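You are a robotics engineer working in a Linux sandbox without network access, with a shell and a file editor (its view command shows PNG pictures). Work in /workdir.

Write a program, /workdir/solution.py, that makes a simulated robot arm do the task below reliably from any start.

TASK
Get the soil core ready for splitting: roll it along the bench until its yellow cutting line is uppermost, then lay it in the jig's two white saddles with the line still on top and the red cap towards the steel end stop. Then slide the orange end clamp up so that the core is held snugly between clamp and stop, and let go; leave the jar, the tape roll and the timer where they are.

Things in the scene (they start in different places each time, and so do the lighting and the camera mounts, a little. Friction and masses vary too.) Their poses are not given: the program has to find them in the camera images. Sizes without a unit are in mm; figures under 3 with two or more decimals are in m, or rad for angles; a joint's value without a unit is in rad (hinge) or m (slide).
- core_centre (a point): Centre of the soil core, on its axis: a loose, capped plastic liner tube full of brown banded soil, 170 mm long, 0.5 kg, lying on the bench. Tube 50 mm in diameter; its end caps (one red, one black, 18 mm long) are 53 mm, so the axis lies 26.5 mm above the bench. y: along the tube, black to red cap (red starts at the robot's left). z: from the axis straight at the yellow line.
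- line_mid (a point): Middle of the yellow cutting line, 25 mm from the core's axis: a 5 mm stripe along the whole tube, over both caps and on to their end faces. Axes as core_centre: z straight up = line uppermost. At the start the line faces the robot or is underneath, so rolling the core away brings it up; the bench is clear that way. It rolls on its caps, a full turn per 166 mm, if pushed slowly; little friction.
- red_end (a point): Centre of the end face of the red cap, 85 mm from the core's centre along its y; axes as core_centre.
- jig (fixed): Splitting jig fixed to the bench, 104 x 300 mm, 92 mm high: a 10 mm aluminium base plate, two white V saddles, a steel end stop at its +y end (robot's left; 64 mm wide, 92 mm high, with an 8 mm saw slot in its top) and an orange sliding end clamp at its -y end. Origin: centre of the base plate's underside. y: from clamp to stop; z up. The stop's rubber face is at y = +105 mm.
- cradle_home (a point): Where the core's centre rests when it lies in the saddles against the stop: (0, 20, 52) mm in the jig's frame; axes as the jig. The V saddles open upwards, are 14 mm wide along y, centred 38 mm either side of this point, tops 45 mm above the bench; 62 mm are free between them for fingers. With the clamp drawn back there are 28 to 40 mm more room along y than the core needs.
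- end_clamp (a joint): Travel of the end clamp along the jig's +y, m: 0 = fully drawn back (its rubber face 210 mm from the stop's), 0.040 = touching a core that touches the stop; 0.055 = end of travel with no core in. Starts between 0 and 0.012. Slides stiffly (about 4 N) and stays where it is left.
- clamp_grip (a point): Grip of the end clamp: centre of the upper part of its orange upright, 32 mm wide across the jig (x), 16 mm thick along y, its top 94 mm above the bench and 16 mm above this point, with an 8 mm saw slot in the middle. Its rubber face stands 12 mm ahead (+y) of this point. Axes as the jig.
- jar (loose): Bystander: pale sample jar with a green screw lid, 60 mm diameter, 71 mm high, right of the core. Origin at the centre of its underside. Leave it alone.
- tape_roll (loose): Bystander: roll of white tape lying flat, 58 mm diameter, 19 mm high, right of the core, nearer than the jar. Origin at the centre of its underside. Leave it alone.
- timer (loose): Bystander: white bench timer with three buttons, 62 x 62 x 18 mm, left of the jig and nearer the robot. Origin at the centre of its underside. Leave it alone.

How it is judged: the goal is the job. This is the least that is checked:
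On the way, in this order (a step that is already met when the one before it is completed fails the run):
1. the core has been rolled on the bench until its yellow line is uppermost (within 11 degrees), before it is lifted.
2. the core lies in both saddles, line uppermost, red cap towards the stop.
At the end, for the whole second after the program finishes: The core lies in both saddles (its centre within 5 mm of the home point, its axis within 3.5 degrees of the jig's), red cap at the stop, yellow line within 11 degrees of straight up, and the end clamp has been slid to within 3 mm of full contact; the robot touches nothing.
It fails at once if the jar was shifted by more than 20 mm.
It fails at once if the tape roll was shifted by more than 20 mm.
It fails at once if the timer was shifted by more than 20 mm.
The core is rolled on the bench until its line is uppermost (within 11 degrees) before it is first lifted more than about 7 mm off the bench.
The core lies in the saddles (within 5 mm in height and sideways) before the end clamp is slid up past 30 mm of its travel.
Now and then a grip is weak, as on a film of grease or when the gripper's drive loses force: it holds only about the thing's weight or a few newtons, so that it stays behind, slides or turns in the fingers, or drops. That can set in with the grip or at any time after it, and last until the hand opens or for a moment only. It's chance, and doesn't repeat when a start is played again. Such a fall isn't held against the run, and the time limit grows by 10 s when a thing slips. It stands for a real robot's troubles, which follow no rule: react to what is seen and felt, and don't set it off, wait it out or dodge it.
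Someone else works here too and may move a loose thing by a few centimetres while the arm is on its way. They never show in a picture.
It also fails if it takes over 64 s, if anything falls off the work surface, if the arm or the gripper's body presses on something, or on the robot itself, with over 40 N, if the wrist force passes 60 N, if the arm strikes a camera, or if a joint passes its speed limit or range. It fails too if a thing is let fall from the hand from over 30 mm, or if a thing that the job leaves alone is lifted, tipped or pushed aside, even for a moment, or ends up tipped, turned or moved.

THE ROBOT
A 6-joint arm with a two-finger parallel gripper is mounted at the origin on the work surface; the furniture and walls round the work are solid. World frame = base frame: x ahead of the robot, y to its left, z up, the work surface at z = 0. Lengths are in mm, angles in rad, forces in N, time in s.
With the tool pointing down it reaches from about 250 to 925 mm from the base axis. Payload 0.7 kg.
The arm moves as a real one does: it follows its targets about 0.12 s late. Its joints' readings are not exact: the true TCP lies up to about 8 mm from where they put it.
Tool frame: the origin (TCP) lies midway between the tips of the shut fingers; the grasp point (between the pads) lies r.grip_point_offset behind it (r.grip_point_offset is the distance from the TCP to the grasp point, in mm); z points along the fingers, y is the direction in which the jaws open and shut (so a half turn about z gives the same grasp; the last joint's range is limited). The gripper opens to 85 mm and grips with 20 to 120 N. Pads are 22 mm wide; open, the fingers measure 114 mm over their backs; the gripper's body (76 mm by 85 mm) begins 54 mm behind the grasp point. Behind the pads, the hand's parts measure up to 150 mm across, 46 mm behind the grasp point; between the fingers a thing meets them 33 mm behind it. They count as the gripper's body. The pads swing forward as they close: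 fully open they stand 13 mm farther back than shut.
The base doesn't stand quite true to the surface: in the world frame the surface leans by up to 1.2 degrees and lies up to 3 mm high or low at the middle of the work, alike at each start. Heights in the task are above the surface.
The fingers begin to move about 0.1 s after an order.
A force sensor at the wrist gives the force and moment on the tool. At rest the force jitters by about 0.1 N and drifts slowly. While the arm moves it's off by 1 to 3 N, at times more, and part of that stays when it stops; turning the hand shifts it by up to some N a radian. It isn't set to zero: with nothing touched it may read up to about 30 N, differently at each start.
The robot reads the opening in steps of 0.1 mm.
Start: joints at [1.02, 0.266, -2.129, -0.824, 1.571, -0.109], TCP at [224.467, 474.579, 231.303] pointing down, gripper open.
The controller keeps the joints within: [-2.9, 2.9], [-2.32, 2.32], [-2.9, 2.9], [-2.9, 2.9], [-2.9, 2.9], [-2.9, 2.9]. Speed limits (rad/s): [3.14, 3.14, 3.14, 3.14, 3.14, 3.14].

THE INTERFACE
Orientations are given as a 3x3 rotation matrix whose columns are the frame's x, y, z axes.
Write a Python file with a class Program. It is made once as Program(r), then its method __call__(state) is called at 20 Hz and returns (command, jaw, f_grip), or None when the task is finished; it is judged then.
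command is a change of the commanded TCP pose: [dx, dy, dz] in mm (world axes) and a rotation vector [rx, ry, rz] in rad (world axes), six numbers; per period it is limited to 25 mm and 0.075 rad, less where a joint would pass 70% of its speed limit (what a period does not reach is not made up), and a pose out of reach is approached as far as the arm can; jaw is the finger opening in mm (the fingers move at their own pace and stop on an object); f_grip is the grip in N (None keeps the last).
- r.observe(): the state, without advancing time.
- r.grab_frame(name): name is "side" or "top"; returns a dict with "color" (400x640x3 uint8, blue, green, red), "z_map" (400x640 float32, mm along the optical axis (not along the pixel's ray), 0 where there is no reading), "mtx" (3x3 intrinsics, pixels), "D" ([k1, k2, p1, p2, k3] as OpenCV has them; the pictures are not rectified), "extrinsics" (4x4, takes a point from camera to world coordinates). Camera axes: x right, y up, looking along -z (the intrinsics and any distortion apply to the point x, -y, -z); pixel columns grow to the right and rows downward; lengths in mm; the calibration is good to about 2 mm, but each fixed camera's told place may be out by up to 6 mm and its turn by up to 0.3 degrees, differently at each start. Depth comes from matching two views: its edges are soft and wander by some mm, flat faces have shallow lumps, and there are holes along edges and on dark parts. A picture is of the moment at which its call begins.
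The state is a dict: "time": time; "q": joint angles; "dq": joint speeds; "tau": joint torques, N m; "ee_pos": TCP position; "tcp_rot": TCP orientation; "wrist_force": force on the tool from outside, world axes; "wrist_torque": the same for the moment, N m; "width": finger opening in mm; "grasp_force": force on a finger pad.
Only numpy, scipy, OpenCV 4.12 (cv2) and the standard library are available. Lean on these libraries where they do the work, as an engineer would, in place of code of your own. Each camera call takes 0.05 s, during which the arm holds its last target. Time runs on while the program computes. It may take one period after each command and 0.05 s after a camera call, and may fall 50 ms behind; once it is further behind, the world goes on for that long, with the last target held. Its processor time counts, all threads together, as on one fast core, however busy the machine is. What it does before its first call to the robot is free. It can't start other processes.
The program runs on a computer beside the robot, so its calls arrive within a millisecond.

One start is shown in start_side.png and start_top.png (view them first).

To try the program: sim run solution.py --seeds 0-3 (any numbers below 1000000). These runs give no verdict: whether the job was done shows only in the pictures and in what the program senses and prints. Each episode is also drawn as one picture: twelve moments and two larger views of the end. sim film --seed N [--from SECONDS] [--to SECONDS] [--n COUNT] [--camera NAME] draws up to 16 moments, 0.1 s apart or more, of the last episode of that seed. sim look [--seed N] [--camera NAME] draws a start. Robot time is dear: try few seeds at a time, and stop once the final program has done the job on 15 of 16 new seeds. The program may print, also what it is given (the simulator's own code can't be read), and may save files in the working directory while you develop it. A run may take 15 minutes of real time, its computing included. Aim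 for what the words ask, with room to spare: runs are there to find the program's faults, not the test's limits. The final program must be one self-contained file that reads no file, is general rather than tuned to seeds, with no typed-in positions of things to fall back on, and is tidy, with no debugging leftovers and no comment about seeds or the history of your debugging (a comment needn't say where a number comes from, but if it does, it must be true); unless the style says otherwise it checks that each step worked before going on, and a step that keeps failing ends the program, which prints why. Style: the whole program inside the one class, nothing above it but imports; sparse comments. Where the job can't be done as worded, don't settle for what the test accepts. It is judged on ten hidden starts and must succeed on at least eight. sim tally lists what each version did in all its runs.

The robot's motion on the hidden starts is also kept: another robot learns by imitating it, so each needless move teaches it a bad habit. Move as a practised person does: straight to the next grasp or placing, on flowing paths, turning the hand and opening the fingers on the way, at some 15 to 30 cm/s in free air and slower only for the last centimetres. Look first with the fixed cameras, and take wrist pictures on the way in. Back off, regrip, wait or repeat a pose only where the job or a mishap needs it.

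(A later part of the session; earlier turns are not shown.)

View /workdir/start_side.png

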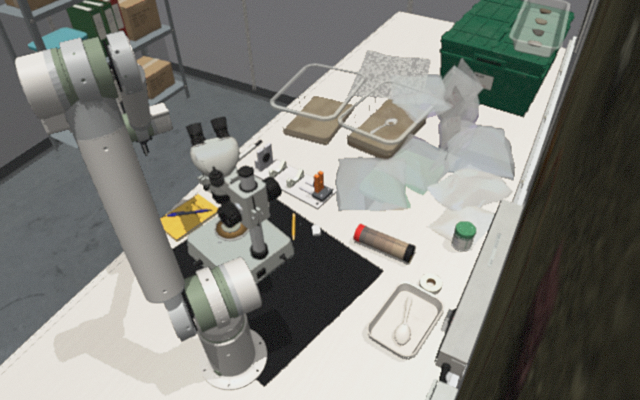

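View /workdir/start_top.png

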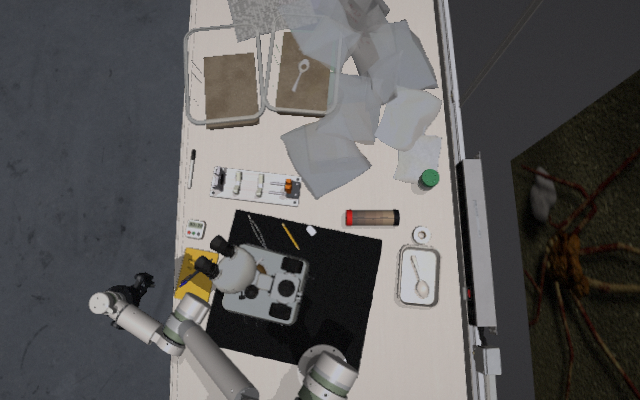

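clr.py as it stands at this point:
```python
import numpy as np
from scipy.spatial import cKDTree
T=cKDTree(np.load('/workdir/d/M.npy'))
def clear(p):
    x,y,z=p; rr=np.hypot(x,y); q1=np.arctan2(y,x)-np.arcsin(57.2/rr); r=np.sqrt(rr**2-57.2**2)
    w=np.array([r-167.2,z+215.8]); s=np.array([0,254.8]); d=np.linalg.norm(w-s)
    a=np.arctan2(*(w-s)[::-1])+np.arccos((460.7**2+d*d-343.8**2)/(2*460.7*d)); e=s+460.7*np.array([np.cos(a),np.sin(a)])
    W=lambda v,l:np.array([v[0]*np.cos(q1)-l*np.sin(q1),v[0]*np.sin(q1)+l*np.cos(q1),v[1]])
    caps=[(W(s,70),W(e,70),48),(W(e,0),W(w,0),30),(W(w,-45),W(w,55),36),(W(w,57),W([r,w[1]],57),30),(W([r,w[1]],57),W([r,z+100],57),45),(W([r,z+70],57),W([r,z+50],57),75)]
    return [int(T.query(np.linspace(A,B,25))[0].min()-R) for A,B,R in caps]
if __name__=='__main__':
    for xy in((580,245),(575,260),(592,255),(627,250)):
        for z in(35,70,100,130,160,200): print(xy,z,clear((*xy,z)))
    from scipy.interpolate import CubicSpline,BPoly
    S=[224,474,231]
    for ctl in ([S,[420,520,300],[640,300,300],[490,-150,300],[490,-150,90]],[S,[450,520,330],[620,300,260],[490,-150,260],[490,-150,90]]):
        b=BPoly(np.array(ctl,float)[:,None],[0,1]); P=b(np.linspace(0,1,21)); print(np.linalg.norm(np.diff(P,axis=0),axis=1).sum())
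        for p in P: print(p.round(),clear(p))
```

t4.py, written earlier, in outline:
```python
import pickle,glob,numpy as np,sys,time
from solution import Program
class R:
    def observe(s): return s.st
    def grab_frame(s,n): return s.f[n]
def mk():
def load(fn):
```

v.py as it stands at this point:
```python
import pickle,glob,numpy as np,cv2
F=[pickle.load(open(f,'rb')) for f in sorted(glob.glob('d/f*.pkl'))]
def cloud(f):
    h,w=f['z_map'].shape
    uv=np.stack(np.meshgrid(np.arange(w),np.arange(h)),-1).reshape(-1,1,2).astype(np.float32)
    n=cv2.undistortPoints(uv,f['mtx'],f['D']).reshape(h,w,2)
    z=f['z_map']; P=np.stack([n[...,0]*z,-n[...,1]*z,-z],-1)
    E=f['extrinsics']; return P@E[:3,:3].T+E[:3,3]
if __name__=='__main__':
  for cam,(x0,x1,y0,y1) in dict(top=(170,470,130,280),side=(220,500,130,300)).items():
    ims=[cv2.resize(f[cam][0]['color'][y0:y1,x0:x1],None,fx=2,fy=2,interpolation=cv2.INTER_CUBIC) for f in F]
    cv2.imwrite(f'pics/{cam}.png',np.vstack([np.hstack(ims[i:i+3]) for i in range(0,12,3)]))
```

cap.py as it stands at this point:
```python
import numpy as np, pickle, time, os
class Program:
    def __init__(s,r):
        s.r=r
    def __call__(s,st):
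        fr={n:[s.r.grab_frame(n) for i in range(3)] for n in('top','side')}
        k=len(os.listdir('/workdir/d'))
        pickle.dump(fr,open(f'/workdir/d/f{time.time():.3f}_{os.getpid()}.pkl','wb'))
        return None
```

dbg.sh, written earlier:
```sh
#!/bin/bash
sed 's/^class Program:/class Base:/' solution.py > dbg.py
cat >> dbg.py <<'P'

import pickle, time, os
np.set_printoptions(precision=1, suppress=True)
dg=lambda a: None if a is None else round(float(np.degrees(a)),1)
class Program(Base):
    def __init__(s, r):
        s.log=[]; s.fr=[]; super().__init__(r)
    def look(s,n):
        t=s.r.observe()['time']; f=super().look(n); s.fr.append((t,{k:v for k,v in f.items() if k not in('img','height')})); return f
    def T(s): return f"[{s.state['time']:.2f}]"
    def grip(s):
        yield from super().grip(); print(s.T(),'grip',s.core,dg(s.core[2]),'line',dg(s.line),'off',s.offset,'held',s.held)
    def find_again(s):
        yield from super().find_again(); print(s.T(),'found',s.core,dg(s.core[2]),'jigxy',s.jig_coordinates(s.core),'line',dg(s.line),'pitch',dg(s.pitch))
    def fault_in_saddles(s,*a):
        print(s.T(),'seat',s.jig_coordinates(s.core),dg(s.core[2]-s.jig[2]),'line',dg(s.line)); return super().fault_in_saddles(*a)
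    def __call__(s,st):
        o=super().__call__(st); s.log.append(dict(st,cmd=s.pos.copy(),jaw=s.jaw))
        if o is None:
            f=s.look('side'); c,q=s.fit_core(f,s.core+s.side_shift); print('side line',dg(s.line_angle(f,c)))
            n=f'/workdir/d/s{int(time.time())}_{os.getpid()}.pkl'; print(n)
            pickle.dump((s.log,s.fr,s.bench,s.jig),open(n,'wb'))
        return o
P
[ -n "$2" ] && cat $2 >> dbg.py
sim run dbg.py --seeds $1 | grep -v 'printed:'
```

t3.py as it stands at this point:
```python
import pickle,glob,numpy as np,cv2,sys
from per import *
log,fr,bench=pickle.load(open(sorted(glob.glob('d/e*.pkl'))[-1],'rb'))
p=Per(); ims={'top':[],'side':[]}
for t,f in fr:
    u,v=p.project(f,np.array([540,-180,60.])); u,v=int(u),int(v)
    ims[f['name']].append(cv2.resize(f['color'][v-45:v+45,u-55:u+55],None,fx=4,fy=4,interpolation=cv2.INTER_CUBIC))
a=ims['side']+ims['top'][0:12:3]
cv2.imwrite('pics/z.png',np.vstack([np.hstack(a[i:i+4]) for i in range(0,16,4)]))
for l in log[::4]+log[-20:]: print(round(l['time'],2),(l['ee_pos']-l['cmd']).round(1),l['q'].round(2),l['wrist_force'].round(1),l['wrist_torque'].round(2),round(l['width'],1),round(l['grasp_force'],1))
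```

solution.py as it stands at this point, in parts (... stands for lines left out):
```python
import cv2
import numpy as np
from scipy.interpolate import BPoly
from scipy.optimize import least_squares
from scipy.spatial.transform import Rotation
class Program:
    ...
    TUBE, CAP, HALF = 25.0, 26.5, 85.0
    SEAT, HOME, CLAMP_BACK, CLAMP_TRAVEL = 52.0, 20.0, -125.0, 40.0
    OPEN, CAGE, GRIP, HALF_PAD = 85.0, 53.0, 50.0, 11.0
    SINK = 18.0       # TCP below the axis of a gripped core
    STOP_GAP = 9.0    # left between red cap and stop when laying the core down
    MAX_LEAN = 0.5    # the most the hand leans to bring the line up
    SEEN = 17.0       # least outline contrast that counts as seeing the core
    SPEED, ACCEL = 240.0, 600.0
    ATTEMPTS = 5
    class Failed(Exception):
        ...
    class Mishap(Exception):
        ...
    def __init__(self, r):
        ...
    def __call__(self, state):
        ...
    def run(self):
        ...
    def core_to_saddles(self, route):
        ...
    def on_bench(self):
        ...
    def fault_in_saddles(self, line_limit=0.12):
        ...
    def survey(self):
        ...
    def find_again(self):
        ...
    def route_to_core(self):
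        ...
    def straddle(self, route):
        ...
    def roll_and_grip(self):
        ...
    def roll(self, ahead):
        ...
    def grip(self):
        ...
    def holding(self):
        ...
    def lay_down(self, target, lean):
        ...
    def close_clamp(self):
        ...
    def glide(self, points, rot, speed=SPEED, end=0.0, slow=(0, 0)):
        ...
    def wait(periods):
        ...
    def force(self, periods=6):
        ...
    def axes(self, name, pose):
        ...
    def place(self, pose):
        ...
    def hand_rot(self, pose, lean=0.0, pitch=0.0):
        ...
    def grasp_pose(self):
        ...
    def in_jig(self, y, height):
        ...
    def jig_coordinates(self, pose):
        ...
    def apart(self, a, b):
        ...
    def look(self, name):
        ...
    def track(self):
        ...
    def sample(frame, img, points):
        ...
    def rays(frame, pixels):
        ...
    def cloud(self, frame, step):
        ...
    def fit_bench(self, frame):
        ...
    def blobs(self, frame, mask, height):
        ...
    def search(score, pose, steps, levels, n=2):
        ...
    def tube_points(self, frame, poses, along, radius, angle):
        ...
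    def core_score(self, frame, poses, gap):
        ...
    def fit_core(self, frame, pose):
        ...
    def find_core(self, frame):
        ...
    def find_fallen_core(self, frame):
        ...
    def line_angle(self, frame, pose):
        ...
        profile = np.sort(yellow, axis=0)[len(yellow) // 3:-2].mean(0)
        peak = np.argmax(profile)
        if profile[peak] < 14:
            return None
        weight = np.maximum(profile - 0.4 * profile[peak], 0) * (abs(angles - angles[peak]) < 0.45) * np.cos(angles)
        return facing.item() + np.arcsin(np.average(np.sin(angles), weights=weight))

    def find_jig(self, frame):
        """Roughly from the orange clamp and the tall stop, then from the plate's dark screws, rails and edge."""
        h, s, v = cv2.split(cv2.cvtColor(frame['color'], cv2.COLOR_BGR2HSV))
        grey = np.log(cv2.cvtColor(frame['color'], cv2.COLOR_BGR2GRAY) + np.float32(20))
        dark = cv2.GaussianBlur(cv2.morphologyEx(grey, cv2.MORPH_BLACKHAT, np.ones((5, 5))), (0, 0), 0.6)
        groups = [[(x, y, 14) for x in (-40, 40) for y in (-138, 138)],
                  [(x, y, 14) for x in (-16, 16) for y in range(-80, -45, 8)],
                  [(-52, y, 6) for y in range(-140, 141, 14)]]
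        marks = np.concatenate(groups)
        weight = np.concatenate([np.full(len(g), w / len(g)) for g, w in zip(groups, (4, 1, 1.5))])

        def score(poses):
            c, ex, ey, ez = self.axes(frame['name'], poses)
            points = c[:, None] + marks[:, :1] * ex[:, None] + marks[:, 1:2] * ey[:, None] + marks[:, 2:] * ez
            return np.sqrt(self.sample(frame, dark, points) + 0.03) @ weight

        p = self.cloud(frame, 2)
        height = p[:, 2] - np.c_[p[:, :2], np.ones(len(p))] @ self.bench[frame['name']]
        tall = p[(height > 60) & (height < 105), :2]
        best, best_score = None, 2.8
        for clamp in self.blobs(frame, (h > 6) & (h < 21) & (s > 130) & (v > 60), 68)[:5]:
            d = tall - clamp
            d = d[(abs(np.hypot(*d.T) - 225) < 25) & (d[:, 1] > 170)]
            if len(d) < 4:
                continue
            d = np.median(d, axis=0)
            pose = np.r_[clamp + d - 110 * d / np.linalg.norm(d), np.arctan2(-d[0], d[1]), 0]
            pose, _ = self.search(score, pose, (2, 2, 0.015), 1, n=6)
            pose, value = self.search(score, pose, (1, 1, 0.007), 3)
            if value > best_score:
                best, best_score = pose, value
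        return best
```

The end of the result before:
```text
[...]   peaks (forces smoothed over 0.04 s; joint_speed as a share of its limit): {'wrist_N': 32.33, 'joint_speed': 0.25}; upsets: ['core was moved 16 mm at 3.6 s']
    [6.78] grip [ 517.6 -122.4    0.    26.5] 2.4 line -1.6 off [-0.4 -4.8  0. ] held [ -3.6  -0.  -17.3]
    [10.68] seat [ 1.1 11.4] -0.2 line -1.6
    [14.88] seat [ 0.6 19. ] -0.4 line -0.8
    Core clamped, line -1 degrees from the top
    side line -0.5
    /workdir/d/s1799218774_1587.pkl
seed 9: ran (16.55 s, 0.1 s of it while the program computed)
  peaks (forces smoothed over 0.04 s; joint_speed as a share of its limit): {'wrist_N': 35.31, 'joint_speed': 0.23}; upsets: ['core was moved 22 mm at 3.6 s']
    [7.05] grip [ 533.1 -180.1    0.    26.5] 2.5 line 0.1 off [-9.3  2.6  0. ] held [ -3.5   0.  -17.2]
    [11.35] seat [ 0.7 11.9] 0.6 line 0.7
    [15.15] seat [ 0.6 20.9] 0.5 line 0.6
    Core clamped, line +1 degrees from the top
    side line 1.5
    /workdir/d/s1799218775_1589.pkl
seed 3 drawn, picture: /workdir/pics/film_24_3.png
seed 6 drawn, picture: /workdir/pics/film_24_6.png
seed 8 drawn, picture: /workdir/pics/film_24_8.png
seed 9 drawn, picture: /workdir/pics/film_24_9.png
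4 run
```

```bash
cd /workdir; cat > pk.py <<'E'
import pickle,sys,numpy as np
np.set_printoptions(precision=1, suppress=True)
for fn in sys.argv[1:]:
    log=pickle.load(open(fn,'rb'))[0]; print(fn)
    for l in log:
        F=l['wrist_force']-log[0]['wrist_force']
        if np.linalg.norm(F)>16: print(f"  {l['time']:.2f}",l['ee_pos'],F,l['width'])
E
python3 pk.py d/s*1589.pkl
mkinj(){ cat > inj_$1.py <<E
_c=Program.__call__
def call(s,st):
    o=_c(s,st)
    if o is None: return o
    p=st['ee_pos']
    if not hasattr(s,'t_drop') and s.jaw==0 and hasattr(s,'held') and ($2): s.t_drop=st['time']; print('inject',st['time'],p)
    if hasattr(s,'t_drop') and st['time']-s.t_drop<0.14: return o[0],54,o[2]
    return o
Program.__call__=call
E
}
mkinj a "p[2]>12.5"; mkinj b "p[1]>-90"; mkinj c "p[1]>60"; mkinj d "p[1]>200"
./dbg.sh 10 inj_a.py; ./dbg.sh 11 inj_b.py; ./dbg.sh 12 inj_c.py; ./dbg.sh 13 inj_d.py
```

```text
d/s1799218775_1589.pkl
  7.00 [ 523.8 -174.1    9. ] [-8.8  3.3 18.7] 48.654
  7.05 [ 523.8 -174.1    9. ] [-9.   3.5 19.9] 48.654
  7.15 [ 523.8 -174.1    9. ] [-9.1  3.3 19.6] 48.654
  7.20 [ 523.8 -174.1    9. ] [-7.4  2.6 16.7] 48.654
  11.10 [620.2 249.   34.9] [-9.1 -5.3 13. ] 48.442
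  14.35 [598.7 140.   73.8] [-12.  -18.9  10.7] 9.964
  14.40 [598.8 140.   73.8] [-14.2 -22.4  12.8] 9.964
  14.50 [598.8 140.1  73.8] [-17.7 -26.7  16.1] 9.964
  14.55 [598.8 140.1  73.8] [-17.5 -26.4  16.5] 9.964
  14.60 [598.7 140.   73.9] [ -8.9 -17.7   4.9] 9.964
seed 10: ran (20.95 s)
  peaks (forces smoothed over 0.04 s; joint_speed as a share of its limit): {'wrist_N': 32.21, 'joint_speed': 0.25}
    [7.05] grip [ 559.6 -187.2   -0.2   26.5] -13.4 line -2.3 off [-2.9  2.   0. ] held [ -3.6   0.  -17.3]
    inject 7.35 [ 556.1 -180.3   18.6]
    7.7 s: the core slipped from the fingers
    [8.40] found [ 559.6 -176.8   -0.2   26.5] -13.0 jigxy [ -11.2 -405.2] line 0.3 pitch 0.0
    [8.40] seat [ -11.2 -405.2] -11.5 line 0.3
    [11.45] grip [ 560.5 -177.5   -0.2   26.5] -13.2 line -0.8 off [-2.7  1.9  0. ] held [ -3.6  -0.  -17.3]
    [15.75] seat [ 0.1 13. ] -0.2 line -0.1
    [19.55] seat [ 0.2 19.7] -0.2 line -0.2
    Core clamped, line -0 degrees from the top
    side line -1.0
    /workdir/d/s1799218921_1678.pkl
seed 10 drawn, picture: /workdir/pics/film_25_10.png
1 run
seed 11: stopped at 20.15 s: the program stopped with an error, or used up its computing time (20.15 s)
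  peaks (forces smoothed over 0.04 s; joint_speed as a share of its limit): {'wrist_N': 26.87, 'joint_speed': 0.29}
    Traceback (most recent call last):
      File "/workdir/dbg.py", line 599, in call
        o=_c(s,st)
      File "/workdir/dbg.py", line 595, in __call__
        pickle.dump((s.log,s.fr,s.bench,s.jig),open(n,'wb'))
        ~~~~~~~~~~~^^^^^^^^^^^^^^^^^^^^^^^^^^^^^^^^^^^^^^^^^
    OSError: [Errno 27] File too large
    [7.50] grip [ 529.1 -182.4   -0.3   26.5] -16.5 line -0.4 off [4.3 3.3 0. ] held [ -3.4   0.  -17.3]
    inject 8.45 [552.1 -84.1 120.1]
    8.8 s: the core slipped from the fingers
    [9.50] found [561.7 -30.   -0.   26.5] -1.2 jigxy [ -85.2 -215.5] line 14.0 pitch 0.0
    [9.50] seat [ -85.2 -215.5] -10.5 line 14.0
    [12.65] grip [555.7 -30.2  -0.   26.5] -1.5 line -0.8 off [4.1 3.3 0. ] held [ -3.7   0.  -17.4]
    [16.15] seat [ 1.5 11.5] 1.4 line 4.8
    [20.05] seat [ 2.  20.1] 1.2 line 3.7
    Core clamped, line +4 degrees from the top
    side line 2.1
    /workdir/d/s1799219092_1702.pkl
seed 11 drawn, picture: /workdir/pics/film_26_11.png
1 run
seed 12: stopped at 13.55 s: the program stopped with an error, or used up its computing time (13.55 s)
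  peaks (forces smoothed over 0.04 s; joint_speed as a share of its limit): {'wrist_N': 24.02, 'joint_speed': 0.3}
    Traceback (most recent call last):
      File "/workdir/dbg.py", line 599, in call
        o=_c(s,st)
      File "/workdir/dbg.py", line 595, in __call__
        pickle.dump((s.log,s.fr,s.bench,s.jig),open(n,'wb'))
        ~~~~~~~~~~~^^^^^^^^^^^^^^^^^^^^^^^^^^^^^^^^^^^^^^^^^
    OSError: [Errno 27] File too large
    [7.30] grip [ 530.3 -145.4   -0.2   26.5] -12.8 line -1.0 off [-1.2 -1.8  0. ] held [ -3.6  -0.  -17.4]
    inject 8.75 [556.5  63.8 146.5]
    9.1 s: the core slipped from the fingers
    Stopped: cannot find the core lying still
    side line None
    /workdir/d/s1799219191_1727.pkl
seed 12 drawn, picture: /workdir/pics/film_27_12.png
1 run
seed 13: stopped at 26.35 s: the program stopped with an error, or used up its computing time (26.35 s)
  peaks (forces smoothed over 0.04 s; joint_speed as a share of its limit): {'wrist_N': 28.35, 'joint_speed': 0.26}; upsets: ['core was moved 32 mm at 3.1 s']
    Traceback (most recent call last):
      File "/workdir/dbg.py", line 599, in call
        o=_c(s,st)
      File "/workdir/dbg.py", line 595, in __call__
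        pickle.dump((s.log,s.fr,s.bench,s.jig),open(n,'wb'))
        ~~~~~~~~~~~^^^^^^^^^^^^^^^^^^^^^^^^^^^^^^^^^^^^^^^^^
    OSError: [Errno 27] File too large
    [7.75] grip [ 563.5 -179.8   -0.2   26.5] -10.9 line -1.5 off [-6.1 -3.7  0. ] held [ -2.6  -0.  -17.3]
    inject 9.95 [611.4 203.7 142.2]
    10.3 s: the core slipped from the fingers
    [10.60] found [622.5 239.1   0.2  52. ] 9.2 jigxy [ 0.5 16.2] line 49.5 pitch 0.0
    [10.60] seat [ 0.5 16.2] 0.0 line 49.5
    [12.10] grip [622.3 239.8   0.2  52. ] 9.2 line 49.4 off [-6.3 -3.8  0. ] held [ -2.6   0.  -17.6]
    16.1 s: the core has to be rolled again
    [16.30] found [ 510.7 -141.    -0.2   26.5] -10.4 jigxy [-170.6 -341.1] line 53.1 pitch 0.0
    [16.30] seat [-170.6 -341.1] -19.6 line 53.1
    [18.00] grip [ 488.5 -136.2   -0.2   26.5] -10.6 line 4.8 off [-6.9 -3.7  0. ] held [ -2.6   0.  -17.4]
    [22.10] seat [ 0.2 11.4] -0.3 line 0.2
    [26.25] seat [ 0.2 18.7] -0.1 line -0.2
    Core clamped, line -0 degrees from the top
    side line -0.9
    /workdir/d/s1799219302_1751.pkl
seed 13 drawn, picture: /workdir/pics/film_28_13.png
1 run
```

View /workdir/pics/film_27_12.png

View /workdir/pics/film_26_11.png

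```bash
cd /workdir; ls -la d | tail -8; sim film --seed 12 --from 8.8 --to 11 --n 12 --camera top
```

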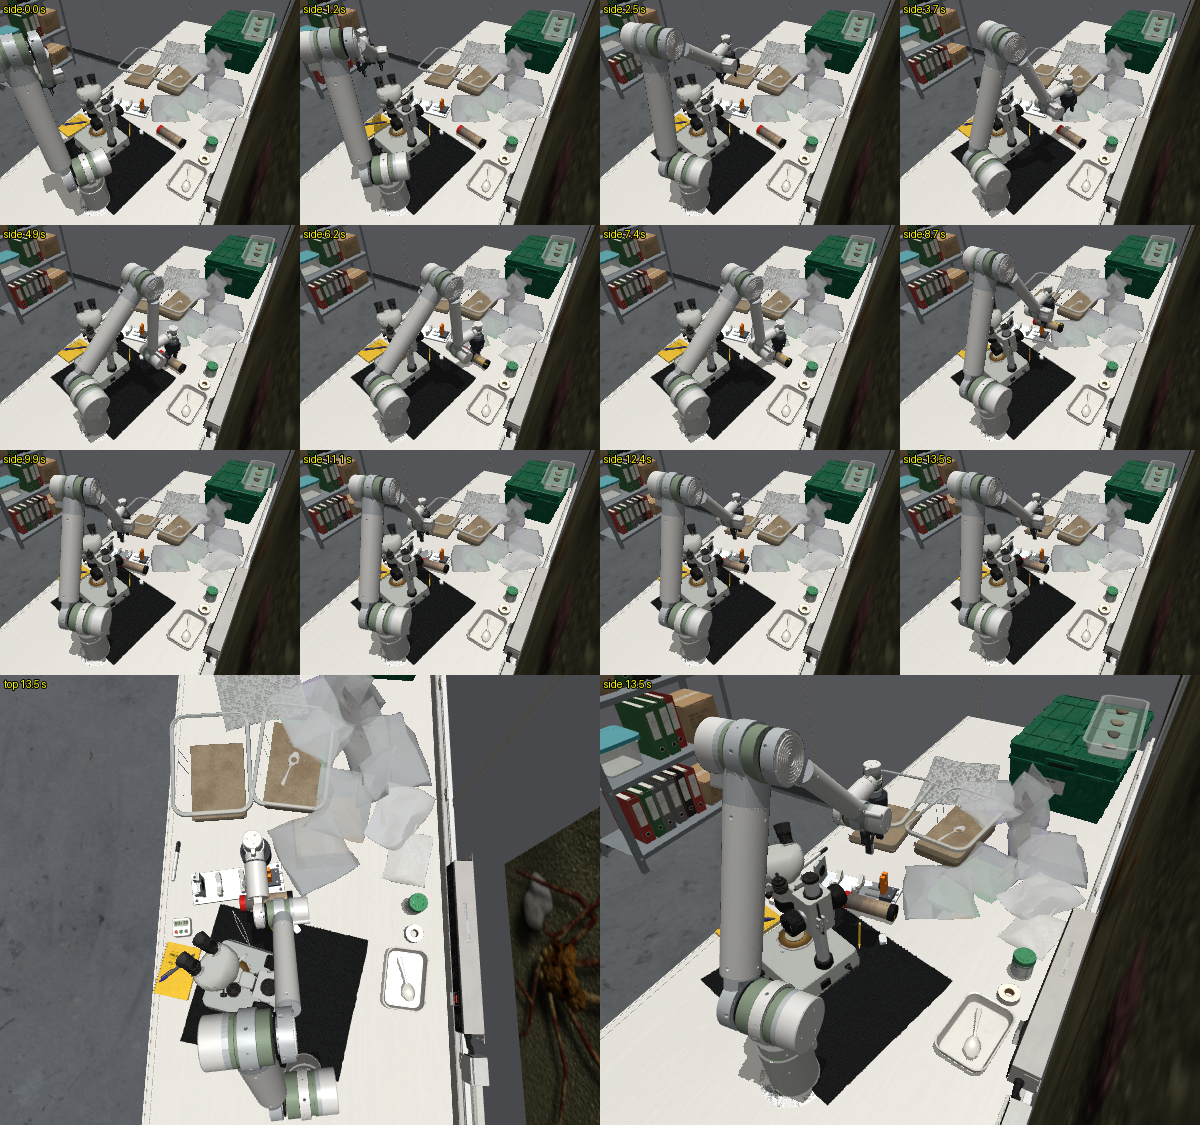

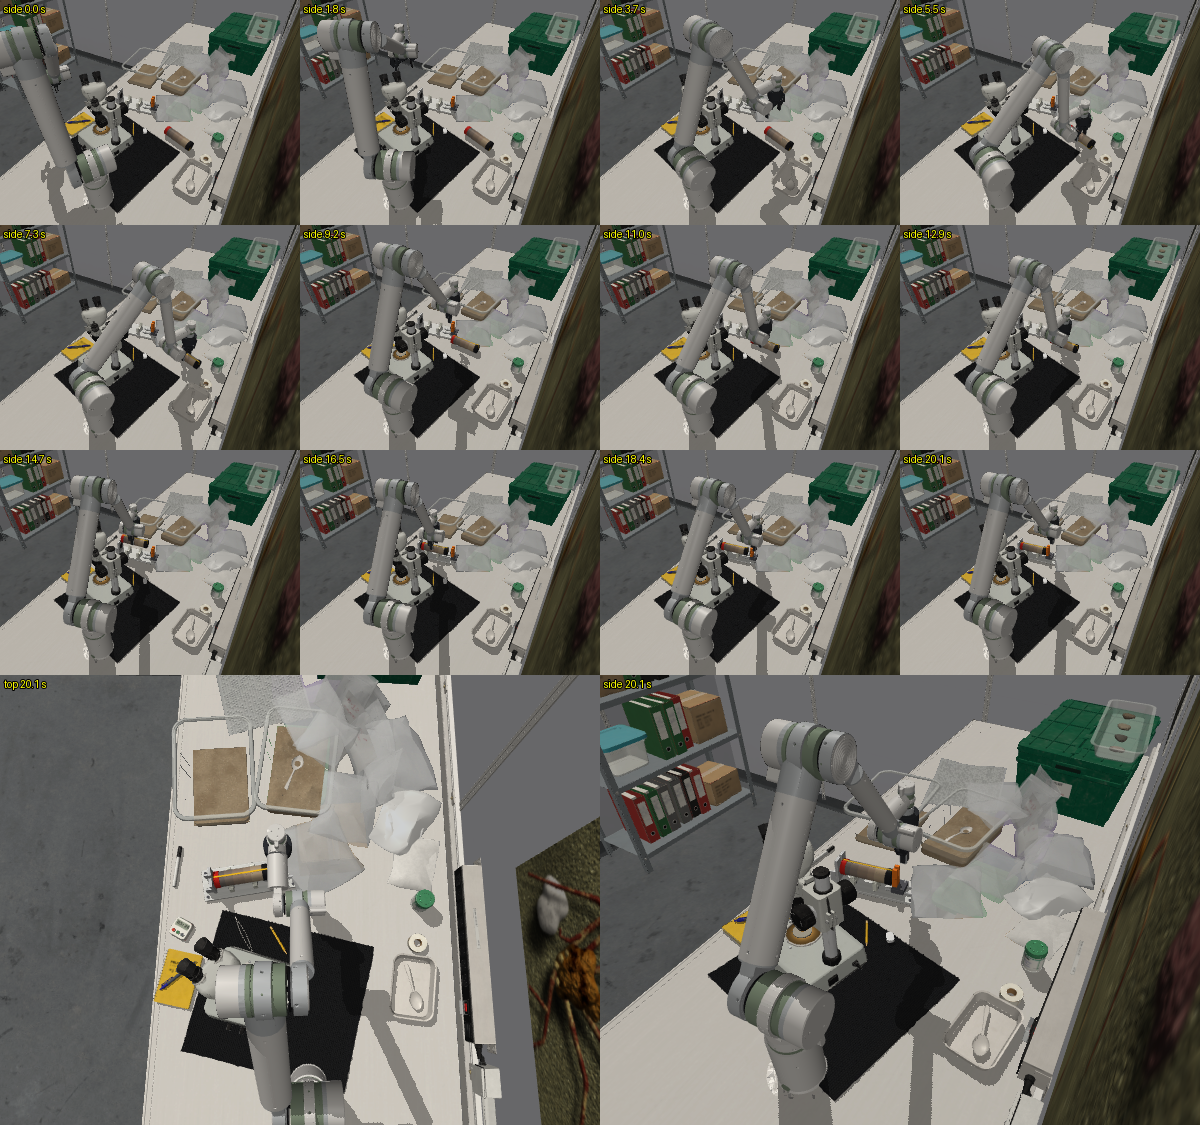

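```text
-rw-r--r-- 1 agent agent 43201007 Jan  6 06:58 s1799218706_1584.pkl
-rw-r--r-- 1 agent agent 34231108 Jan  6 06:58 s1799218710_1583.pkl
-rw-r--r-- 1 agent agent 37815750 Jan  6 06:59 s1799218774_1587.pkl
-rw-r--r-- 1 agent agent 37819458 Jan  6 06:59 s1799218775_1589.pkl
-rw-r--r-- 1 agent agent 66547054 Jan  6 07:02 s1799218921_1678.pkl
-rw-r--r-- 1 agent agent 67108864 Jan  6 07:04 s1799219092_1702.pkl
-rw-r--r-- 1 agent agent 67108864 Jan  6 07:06 s1799219191_1727.pkl
-rw-r--r-- 1 agent agent 67108864 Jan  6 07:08 s1799219302_1751.pkl
picture: /workdir/pics/part_0_12.png
```

```bash
cd /workdir; rm d/s1799219092* d/s1799219191* d/s1799219302*; python3 - <<'E'
from clr import *
for x in(480,510,540):
  for y in(60,110,160,210,260): print(x,y,[min(clear((x,y,z))) for z in(10,50,100,150,200)])
E
cat > t5.py <<'E'
from t4 import *
import solution,re
src=open('solution.py').read()
D=[]
for fn in sorted(glob.glob('d/[rs]*.pkl')):
    p,log,frames=load(fn); fs=list(frames()); f=[f for t,f in fs if f['name']=='top'][-1]
    c,_=p.fit_core(f,p.in_jig(20,52)); D.append((p.bench,fs[0][1],c))
from v import F
p,r=mk(); r.f={n:F[9][n][0] for n in F[9]}; p.survey(); c=p.in_jig(20.1,52)+[2*np.cos(.16),2*np.sin(.16),np.radians(1.2),0]; D.append((p.bench,p.look('top'),c))
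for w in('(4, 1, 1.5)','(4, 0.5, 0.5)','(4, 0.1, 0.1)','(4,1,0)'):
    ns={}; exec(src.replace('(4, 1, 1.5)',w).replace('None, 2.8','None, 0'),ns); P=ns['Program']; out=[]
    for b,f,c in D:
        p=P.__new__(P); p.bench=b; p.jig=p.find_jig(f); out.append([*p.jig_coordinates(c)-[0,20],np.degrees(c[2]-p.jig[2])])
    print(w); print(np.array(out).T.round(1))
E
python3 t5.py
```

```text
480 60 [-8, -19, -8, 10, 35]
480 110 [-9, -28, -15, 0, 29]
480 160 [-28, -31, -13, 8, 34]
480 210 [-23, -27, -20, -7, 32]
480 260 [7, -20, -34, -24, 6]
510 60 [13, -17, -4, 36, 55]
510 110 [8, -25, -9, 29, 51]
510 160 [-9, -19, -2, 20, 50]
510 210 [-5, -4, -9, -7, 33]
510 260 [12, 6, -18, -22, 11]
540 60 [26, 7, 16, 51, 80]
540 110 [23, 1, 13, 49, 75]
540 160 [14, 8, 20, 30, 57]
540 210 [17, 22, 6, 7, 41]
540 260 [22, 23, -9, -7, 12]
(4, 1, 1.5)
[[ 0.3  0.2 -0.4 -0.5 -0.1 -0.   0.4  0.4 -0.   0.8  0.7 -0.3  2. ]
 [-0.9 -0.  -0.3 -0.4 -0.3 -0.   0.1 -0.3 -0.1 -1.4  1.  -0.2  0.1]
 [ 0.1 -0.  -0.1 -0.2  0.2  0.   0.1 -0.6  0.  -0.4  0.4 -0.6  1.2]]
(4, 0.5, 0.5)
[[ 0.2  0.2 -0.8 -0.5 -0.1 -0.2  0.8  0.4 -0.2  0.8  8.3 -0.1  6.3]
 [-0.9 -0.  -0.  -0.4 -0.3  0.1  0.  -0.3 -0.  -1.4 -1.4 -0.1  1.4]
 [ 0.1 -0.  -0.2 -0.2  0.2  0.   0.2 -0.6  0.  -0.4 -2.8 -0.5  2.9]]
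(4, 0.1, 0.1)
[[ 0.2  0.2 -0.8 -0.5 13.5 -0.2  1.   0.4 -0.2  0.8  8.7 -0.1 14.3]
 [-0.9 -0.  -0.  -0.4 -0.8  0.1  0.  -0.3 -0.  -1.4 -1.1 -0.1  3. ]
 [ 0.1 -0.  -0.2 -0.2  0.1  0.   0.2 -0.6  0.  -0.4 -2.6 -0.5  0.3]]
(4,1,0)
[[ 1.2  0.4 -0.4 -0.6 -0.1  0.2  1.   0.6  0.2  0.9  8.2 -0.1  3.8]
 [-0.7 -0.  -0.3 -0.2 -0.3  0.1  0.  -0.3 -0.1 -1.3 -1.4 -0.1  0.7]
 [-0.2 -0.1  0.  -0.2  0.2  0.1  0.2 -0.7  0.1 -0.3 -2.8 -0.5  2.1]]
```

```bash
cd /workdir; sed -i 's/range(3)/range(1)/' cap.py; sim run cap.py --seeds 100-123 | tail -1
python3 - <<'E'
s=open('solution.py').read()
a=s.index("    def find_jig")
s=s[:a]+'''    def find_jig(self, frame):
        """Roughly from the orange clamp and the tall stop, then from the marks that the plate and clamp show."""
        h, s, v = cv2.split(cv2.cvtColor(frame['color'], cv2.COLOR_BGR2HSV))
        b, g, r = cv2.split(np.float32(frame['color']))
        grey = np.log(g + 20)
        lines = cv2.GaussianBlur(cv2.morphologyEx(grey, cv2.MORPH_BLACKHAT, np.ones((5, 5))), (0, 0), 0.6)
        orange = np.clip((r - b) / 100, 0, 1)
        screws = np.array([(x, y, 14) for x in (-40, 40) for y in (-138, 138)])
        ring = np.array([(7 * np.cos(a), 7 * np.sin(a), 0) for a in np.arange(8) * np.pi / 4])
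        rails = np.array([(x, y, 14) for x in (-16, 16) for y in range(-80, -45, 8)])
        plate_edge = np.array([(-52, y, 6) for y in range(-140, 141, 14)])
        clamp_edge = np.array([(16, y, 94) for y in range(-127, -94, 3)])

        def score(poses):
            c, ex, ey, ez = self.axes(frame['name'], poses)

            def at(img, marks):
                points = c[:, None] + marks[:, :1] * ex[:, None] + marks[:, 1:2] * ey[:, None] + marks[:, 2:] * ez
                return self.sample(frame, img, points)

            around = np.sort(at(grey, (screws[:, None] + ring).reshape(-1, 3)).reshape(len(poses), 4, 8))[..., 1:3]
            return (np.sqrt((around.mean(2) - at(grey, screws)).clip(0) + 0.03).sum(1)
                    + np.sqrt(at(lines, rails) + 0.03).mean(1) + 1.5 * np.sqrt(at(lines, plate_edge) + 0.03).mean(1)
                    + 1.5 * (at(orange, clamp_edge - (3, 0, 0)) - at(orange, clamp_edge + (3, 0, 0))).mean(1))

        p = self.cloud(frame, 2)
        height = p[:, 2] - np.c_[p[:, :2], np.ones(len(p))] @ self.bench[frame['name']]
        tall = p[(height > 60) & (height < 105), :2]
        best, best_score = None, 2.8
        for clamp in self.blobs(frame, (h > 6) & (h < 21) & (s > 130) & (v > 60), 68)[:5]:
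            d = tall - clamp
            d = d[(abs(np.hypot(*d.T) - 225) < 25) & (d[:, 1] > 170)]
            if len(d) < 4:
                continue
            d = np.median(d, axis=0)
            pose = np.r_[clamp + d - 110 * d / np.linalg.norm(d), np.arctan2(-d[0], d[1]), 0]
            pose, _ = self.search(score, pose, (2, 2, 0.015), 1, n=6)
            pose, value = self.search(score, pose, (1, 1, 0.007), 3)
            if value > best_score:
                best, best_score = pose, value
        return best
'''
open('solution.py','w').write(s)
E
cat > t6.py <<'E'
from t4 import *
import cv2
from v import F
src=open('solution.py').read().replace("            if value > best_score:\n                best, best_score = pose, value\n        return best\n","            if value > best_score:\n                best, best_score = pose, value; self.sc=score; self.p0=np.r_[clamp + d - 110 * d / np.linalg.norm(d), np.arctan2(-d[0], d[1]), 0]\n        return best\n")
ns={}; exec(src,ns); P=ns['Program']; ims=[]
for k,f in enumerate(F):
    r=mk()[1]; p=P(r); r.f={n:f[n][0] for n in f}; t=time.time(); p.survey(); t=time.time()-t
    g=np.stack(np.meshgrid(np.arange(-14,15,1.),np.arange(-14,15,1.),np.arange(-.1,.101,.008),[0]),-1).reshape(-1,4); sc=p.sc(p.jig+g)
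    far=(np.hypot(g[:,0],g[:,1])+np.abs(g[:,2])*140)>6
    top=p.look('top'); side=p.look('side')
    print(k,f'{t:.2f}',p.jig,p.p0-p.jig,f'{p.sc(p.jig[None])[0]:.2f} 2nd {sc[far].max():.2f}',g[far][sc[far].argmax()][:3],'core',p.core[:3],round(p.fit_core(top,p.core)[1]),round(p.fit_core(side,p.core+p.side_shift)[1]),p.side_shift[:2])
    Y,X=np.meshgrid(np.arange(170,-170,-.7),np.arange(70,-70,-.7)); c,ex,ey,ez=p.axes('top',p.jig)
    im=p.sample(top,top['color'],c+X[...,None]*ex+Y[...,None]*ey+14*ez)
    for x in(-40,40):
        for y in(-138,138): cv2.circle(im,(int((170-y)/.7),int((70-x)/.7)),10,(255,0,0))
    cv2.putText(im,str(k),(200,20),0,.6,(0,0,255)); ims.append(im)
cv2.imwrite('pics/z.png',np.vstack([np.hstack(ims[i:i+4]) for i in range(0,36,4)]))
out=[]
for fn in sorted(glob.glob('d/[rs]*.pkl')):
    p,log,frames=load(fn); f=[f for t,f in frames() if f['name']=='top'][-1]
    c,_=p.fit_core(f,p.in_jig(20,52)); out.append([*p.jig_coordinates(c)-[0,20],np.degrees(c[2]-p.jig[2])])
print(np.array(out).T.round(1))
E
python3 t6.py
```

View /workdir/pics/z.png

```text
24 run
0 0.17 [623.91 220.63   0.01   0.  ] [-0.45  2.25  0.    0.  ] 5.04 2nd 3.69 [-6.    0.    0.04] core [ 498.49 -174.21   -0.3 ] 74 51 [-4.89  2.42]
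1 0.13 [594.65 210.37   0.1    0.  ] [ 0.25 -1.55 -0.01  0.  ] 4.99 2nd 3.90 [-6.   -1.    0.04] core [ 468.36 -180.45   -0.03] 76 55 [1.14 0.59]
2 0.12 [592.04 239.56   0.02   0.  ] [-4.2   1.8   0.01  0.  ] 4.95 2nd 3.86 [-7.    0.    0.04] core [ 485.96 -130.02    0.13] 63 60 [  0.99 -13.72]
3 0.14 [615.67 204.26  -0.09   0.  ] [-6.25  0.2   0.05  0.  ] 4.38 2nd 3.57 [-6.    0.    0.05] core [ 481.53 -171.46   -0.26] 72 60 [-2.22  4.15]
4 0.12 [588.74 231.03   0.14   0.  ] [-1.65 -0.75  0.02  0.  ] 5.06 2nd 3.79 [-6.   -3.    0.05] core [ 504.8  -159.9    -0.27] 83 51 [ 2.85 -3.37]
5 0.11 [593.49 212.44  -0.19   0.  ] [-1.75 -1.55  0.01  0.  ] 5.04 2nd 4.20 [-7.    2.    0.05] core [ 502.33 -145.22   -0.17] 84 62 [-0.32  0.  ]
6 0.16 [604.1  221.18   0.07   0.  ] [ 3.45  2.45 -0.04  0.  ] 4.48 2nd 3.63 [-6.    1.    0.05] core [ 491.23 -171.78   -0.13] 56 64 [5.77 3.2 ]
7 0.11 [619.07 195.21   0.12   0.  ] [ 6.6   0.   -0.06  0.  ] 4.53 2nd 3.39 [-5.    0.    0.04] core [ 497.3  -139.23   -0.2 ] 70 50 [-5.69  2.28]
8 0.14 [591.97 212.55  -0.16   0.  ] [-4.    1.55  0.01  0.  ] 4.79 2nd 3.97 [-6.    0.    0.05] core [ 478.9  -137.06    0.05] 85 49 [-3.36 -9.6 ]
9 0.12 [613.13 197.69   0.18   0.  ] [-6.45  0.55  0.    0.  ] 4.43 2nd 3.44 [-8.    1.    0.06] core [ 463.32 -163.03   -0.28] 58 46 [14.25  5.08]
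10 0.13 [581.49 227.83  -0.03   0.  ] [ 1.2  -3.75 -0.03  0.  ] 4.72 2nd 3.68 [-6.    1.    0.05] core [ 511.7  -175.57   -0.23] 65 45 [-5.49  4.23]
11 0.13 [627.05 234.33  -0.19   0.  ] [-1.2  -0.65 -0.01  0.  ] 4.51 2nd 4.06 [-6.    3.    0.04] core [ 514.11 -171.37    0.05] 69 56 [-8.43  5.54]
12 0.12 [602.6 237.4   0.2   0. ] [-1.75  1.45  0.01  0.  ] 5.05 2nd 3.88 [-5.   -2.    0.04] core [ 478.82 -153.04   -0.16] 50 43 [-11.25 -14.32]
13 0.11 [622.63 233.99   0.19   0.  ] [-3.55  0.   -0.    0.  ] 5.13 2nd 3.99 [-6.   -2.    0.05] core [ 513.56 -171.24   -0.03] 73 61 [-6.11 -3.57]
14 0.18 [579.93 218.97   0.08   0.  ] [ 1.8   0.8  -0.02  0.  ] 5.03 2nd 3.78 [-6.   -1.    0.05] core [ 480.82 -165.62    0.09] 83 57 [-11.54  -4.87]
15 0.16 [602.14 221.83   0.08   0.  ] [ 0.25  1.1  -0.    0.  ] 4.88 2nd 4.13 [-6.   -2.    0.04] core [ 504.62 -166.15   -0.28] 50 54 [-1.95  9.27]
16 0.11 [606.88 229.52   0.06   0.  ] [ 0.8   3.96 -0.02  0.  ] 5.06 2nd 3.74 [-6.   -1.    0.05] core [ 502.02 -151.29   -0.24] 68 57 [-6.39 -1.76]
17 0.12 [577.89 208.26  -0.13   0.  ] [-0.75 -0.65 -0.    0.  ] 4.82 2nd 3.91 [-6.    0.    0.05] core [ 497.09 -167.87    0.03] 67 68 [-1.08  8.  ]
18 0.12 [590.02 241.75   0.04   0.  ] [ 5.95  0.   -0.05  0.  ] 4.92 2nd 3.89 [-6.    0.    0.04] core [ 500.09 -125.77   -0.08] 74 61 [ -6.2  -17.73]
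19 0.14 [578.37 205.26  -0.07   0.  ] [-4.    0.    0.04  0.  ] 4.65 2nd 3.76 [-6.    1.    0.05] core [ 510.71 -190.9    -0.09] 60 60 [-0.66  1.55]
20 0.12 [578.63 210.7   -0.03   0.  ] [ 0.   -2.45 -0.02  0.  ] 4.90 2nd 3.94 [-6.    1.    0.05] core [ 506.68 -159.69   -0.14] 65 60 [1.92 2.61]
21 0.12 [579.88 192.3    0.02   0.  ] [ 3.    1.55 -0.03  0.  ] 4.93 2nd 3.88 [-6.   -1.    0.04] core [ 487.46 -152.26   -0.15] 75 66 [ 5.67 11.44]
22 0.12 [607.24 195.72  -0.16   0.  ] [ 2.   -4.75 -0.04  0.  ] 4.11 2nd 3.80 [-6.    2.    0.05] core [ 500.74 -162.44   -0.07] 53 59 [ 7.52 -7.31]
23 0.12 [580.29 223.03  -0.11   0.  ] [-2.2   3.    0.02  0.  ] 4.09 2nd 3.15 [-6.    1.    0.04] core [ 470.9  -185.42   -0.01] 59 54 [ 0.07 -1.92]
24 0.11 [600.37 239.09  -0.07   0.  ] [ 1.8  -4.   -0.03  0.  ] 4.81 2nd 3.67 [-6.    0.    0.04] core [ 472.45 -136.79   -0.29] 69 67 [ -1.43 -13.88]
25 0.14 [629.99 218.81  -0.18   0.  ] [ 4.55 -1.   -0.01  0.  ] 4.49 2nd 3.88 [-6.    2.    0.05] core [ 473.13 -177.5    -0.03] 69 70 [-7.73 -3.09]
26 0.11 [578.42 220.25  -0.11   0.  ] [-1.55 -0.75 -0.    0.  ] 4.69 2nd 3.94 [-6.    2.    0.05] core [ 496.49 -158.14    0.06] 77 54 [ 7.03 -3.2 ]
27 0.14 [596.61 207.92   0.16   0.  ] [-0.55 -4.75  0.02  0.  ] 4.41 2nd 3.48 [-6.   -1.    0.04] core [ 491.05 -186.05    0.02] 71 66 [10.28  5.77]
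28 0.11 [602.23 210.82  -0.08   0.  ] [-3.    1.25  0.01  0.  ] 4.33 2nd 3.57 [-6.    1.    0.05] core [ 469.62 -137.47    0.12] 65 66 [ 0.   -8.18]
29 0.14 [586.91 230.14  -0.13   0.  ] [-0.65  0.35  0.02  0.  ] 3.99 2nd 3.26 [ 3.   -1.   -0.03] core [ 504.2  -178.55   -0.14] 71 55 [ 5.89 -2.15]
30 0.15 [576.15 225.68   0.02   0.  ] [-2.   -0.8   0.01  0.  ] 5.07 2nd 4.03 [-6.   -1.    0.05] core [ 512.56 -143.39   -0.23] 70 61 [ 2.23 -0.23]
31 0.14 [572.93 225.26  -0.03   0.  ] [-2.25  0.45 -0.    0.  ] 4.84 2nd 3.98 [-6.    1.    0.05] core [ 506.74 -137.27   -0.21] 76 55 [ -0.08 -10.24]
32 0.14 [602.19 211.97   0.19   0.  ] [-7.    4.    0.06  0.  ] 5.15 2nd 3.92 [-7.   -1.    0.05] core [ 506.84 -194.76   -0.01] 75 53 [-4.93 10.12]
33 0.11 [611.8  208.76  -0.11   0.  ] [ 0.8   3.2  -0.03  0.  ] 4.27 2nd 3.35 [-7.    1.    0.05] core [ 493.12 -179.98   -0.04] 59 60 [ 4.78 10.96]
34 0.16 [590.77 225.25   0.16   0.  ] [9.75 1.9  0.08 0.  ] 4.60 2nd 3.60 [-5.   -1.    0.04] core [ 496.5  -181.     -0.21] 52 52 [  3.29 -12.4 ]
35 0.12 [615.69 241.58   0.13   0.  ] [-3.55  2.45  0.02  0.  ] 5.02 2nd 3.72 [-5.   -1.    0.04] core [ 502.06 -179.24   -0.21] 55 57 [ -3.33 -13.62]
[[-0.   0.  -0.4 -0.5 -0.1  0.3  0.1  0.   0.1  0.9  0.5 -0.2]
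 [-0.7  0.  -0.3 -0.1 -0.3 -0.  -0.2 -0.  -0.2 -1.3  0.1 -0. ]
 [ 0.1 -0.4 -0.2 -0.1  0.2  0.3  0.1 -0.6  0.1 -0.5 -0.1 -0.6]]
```

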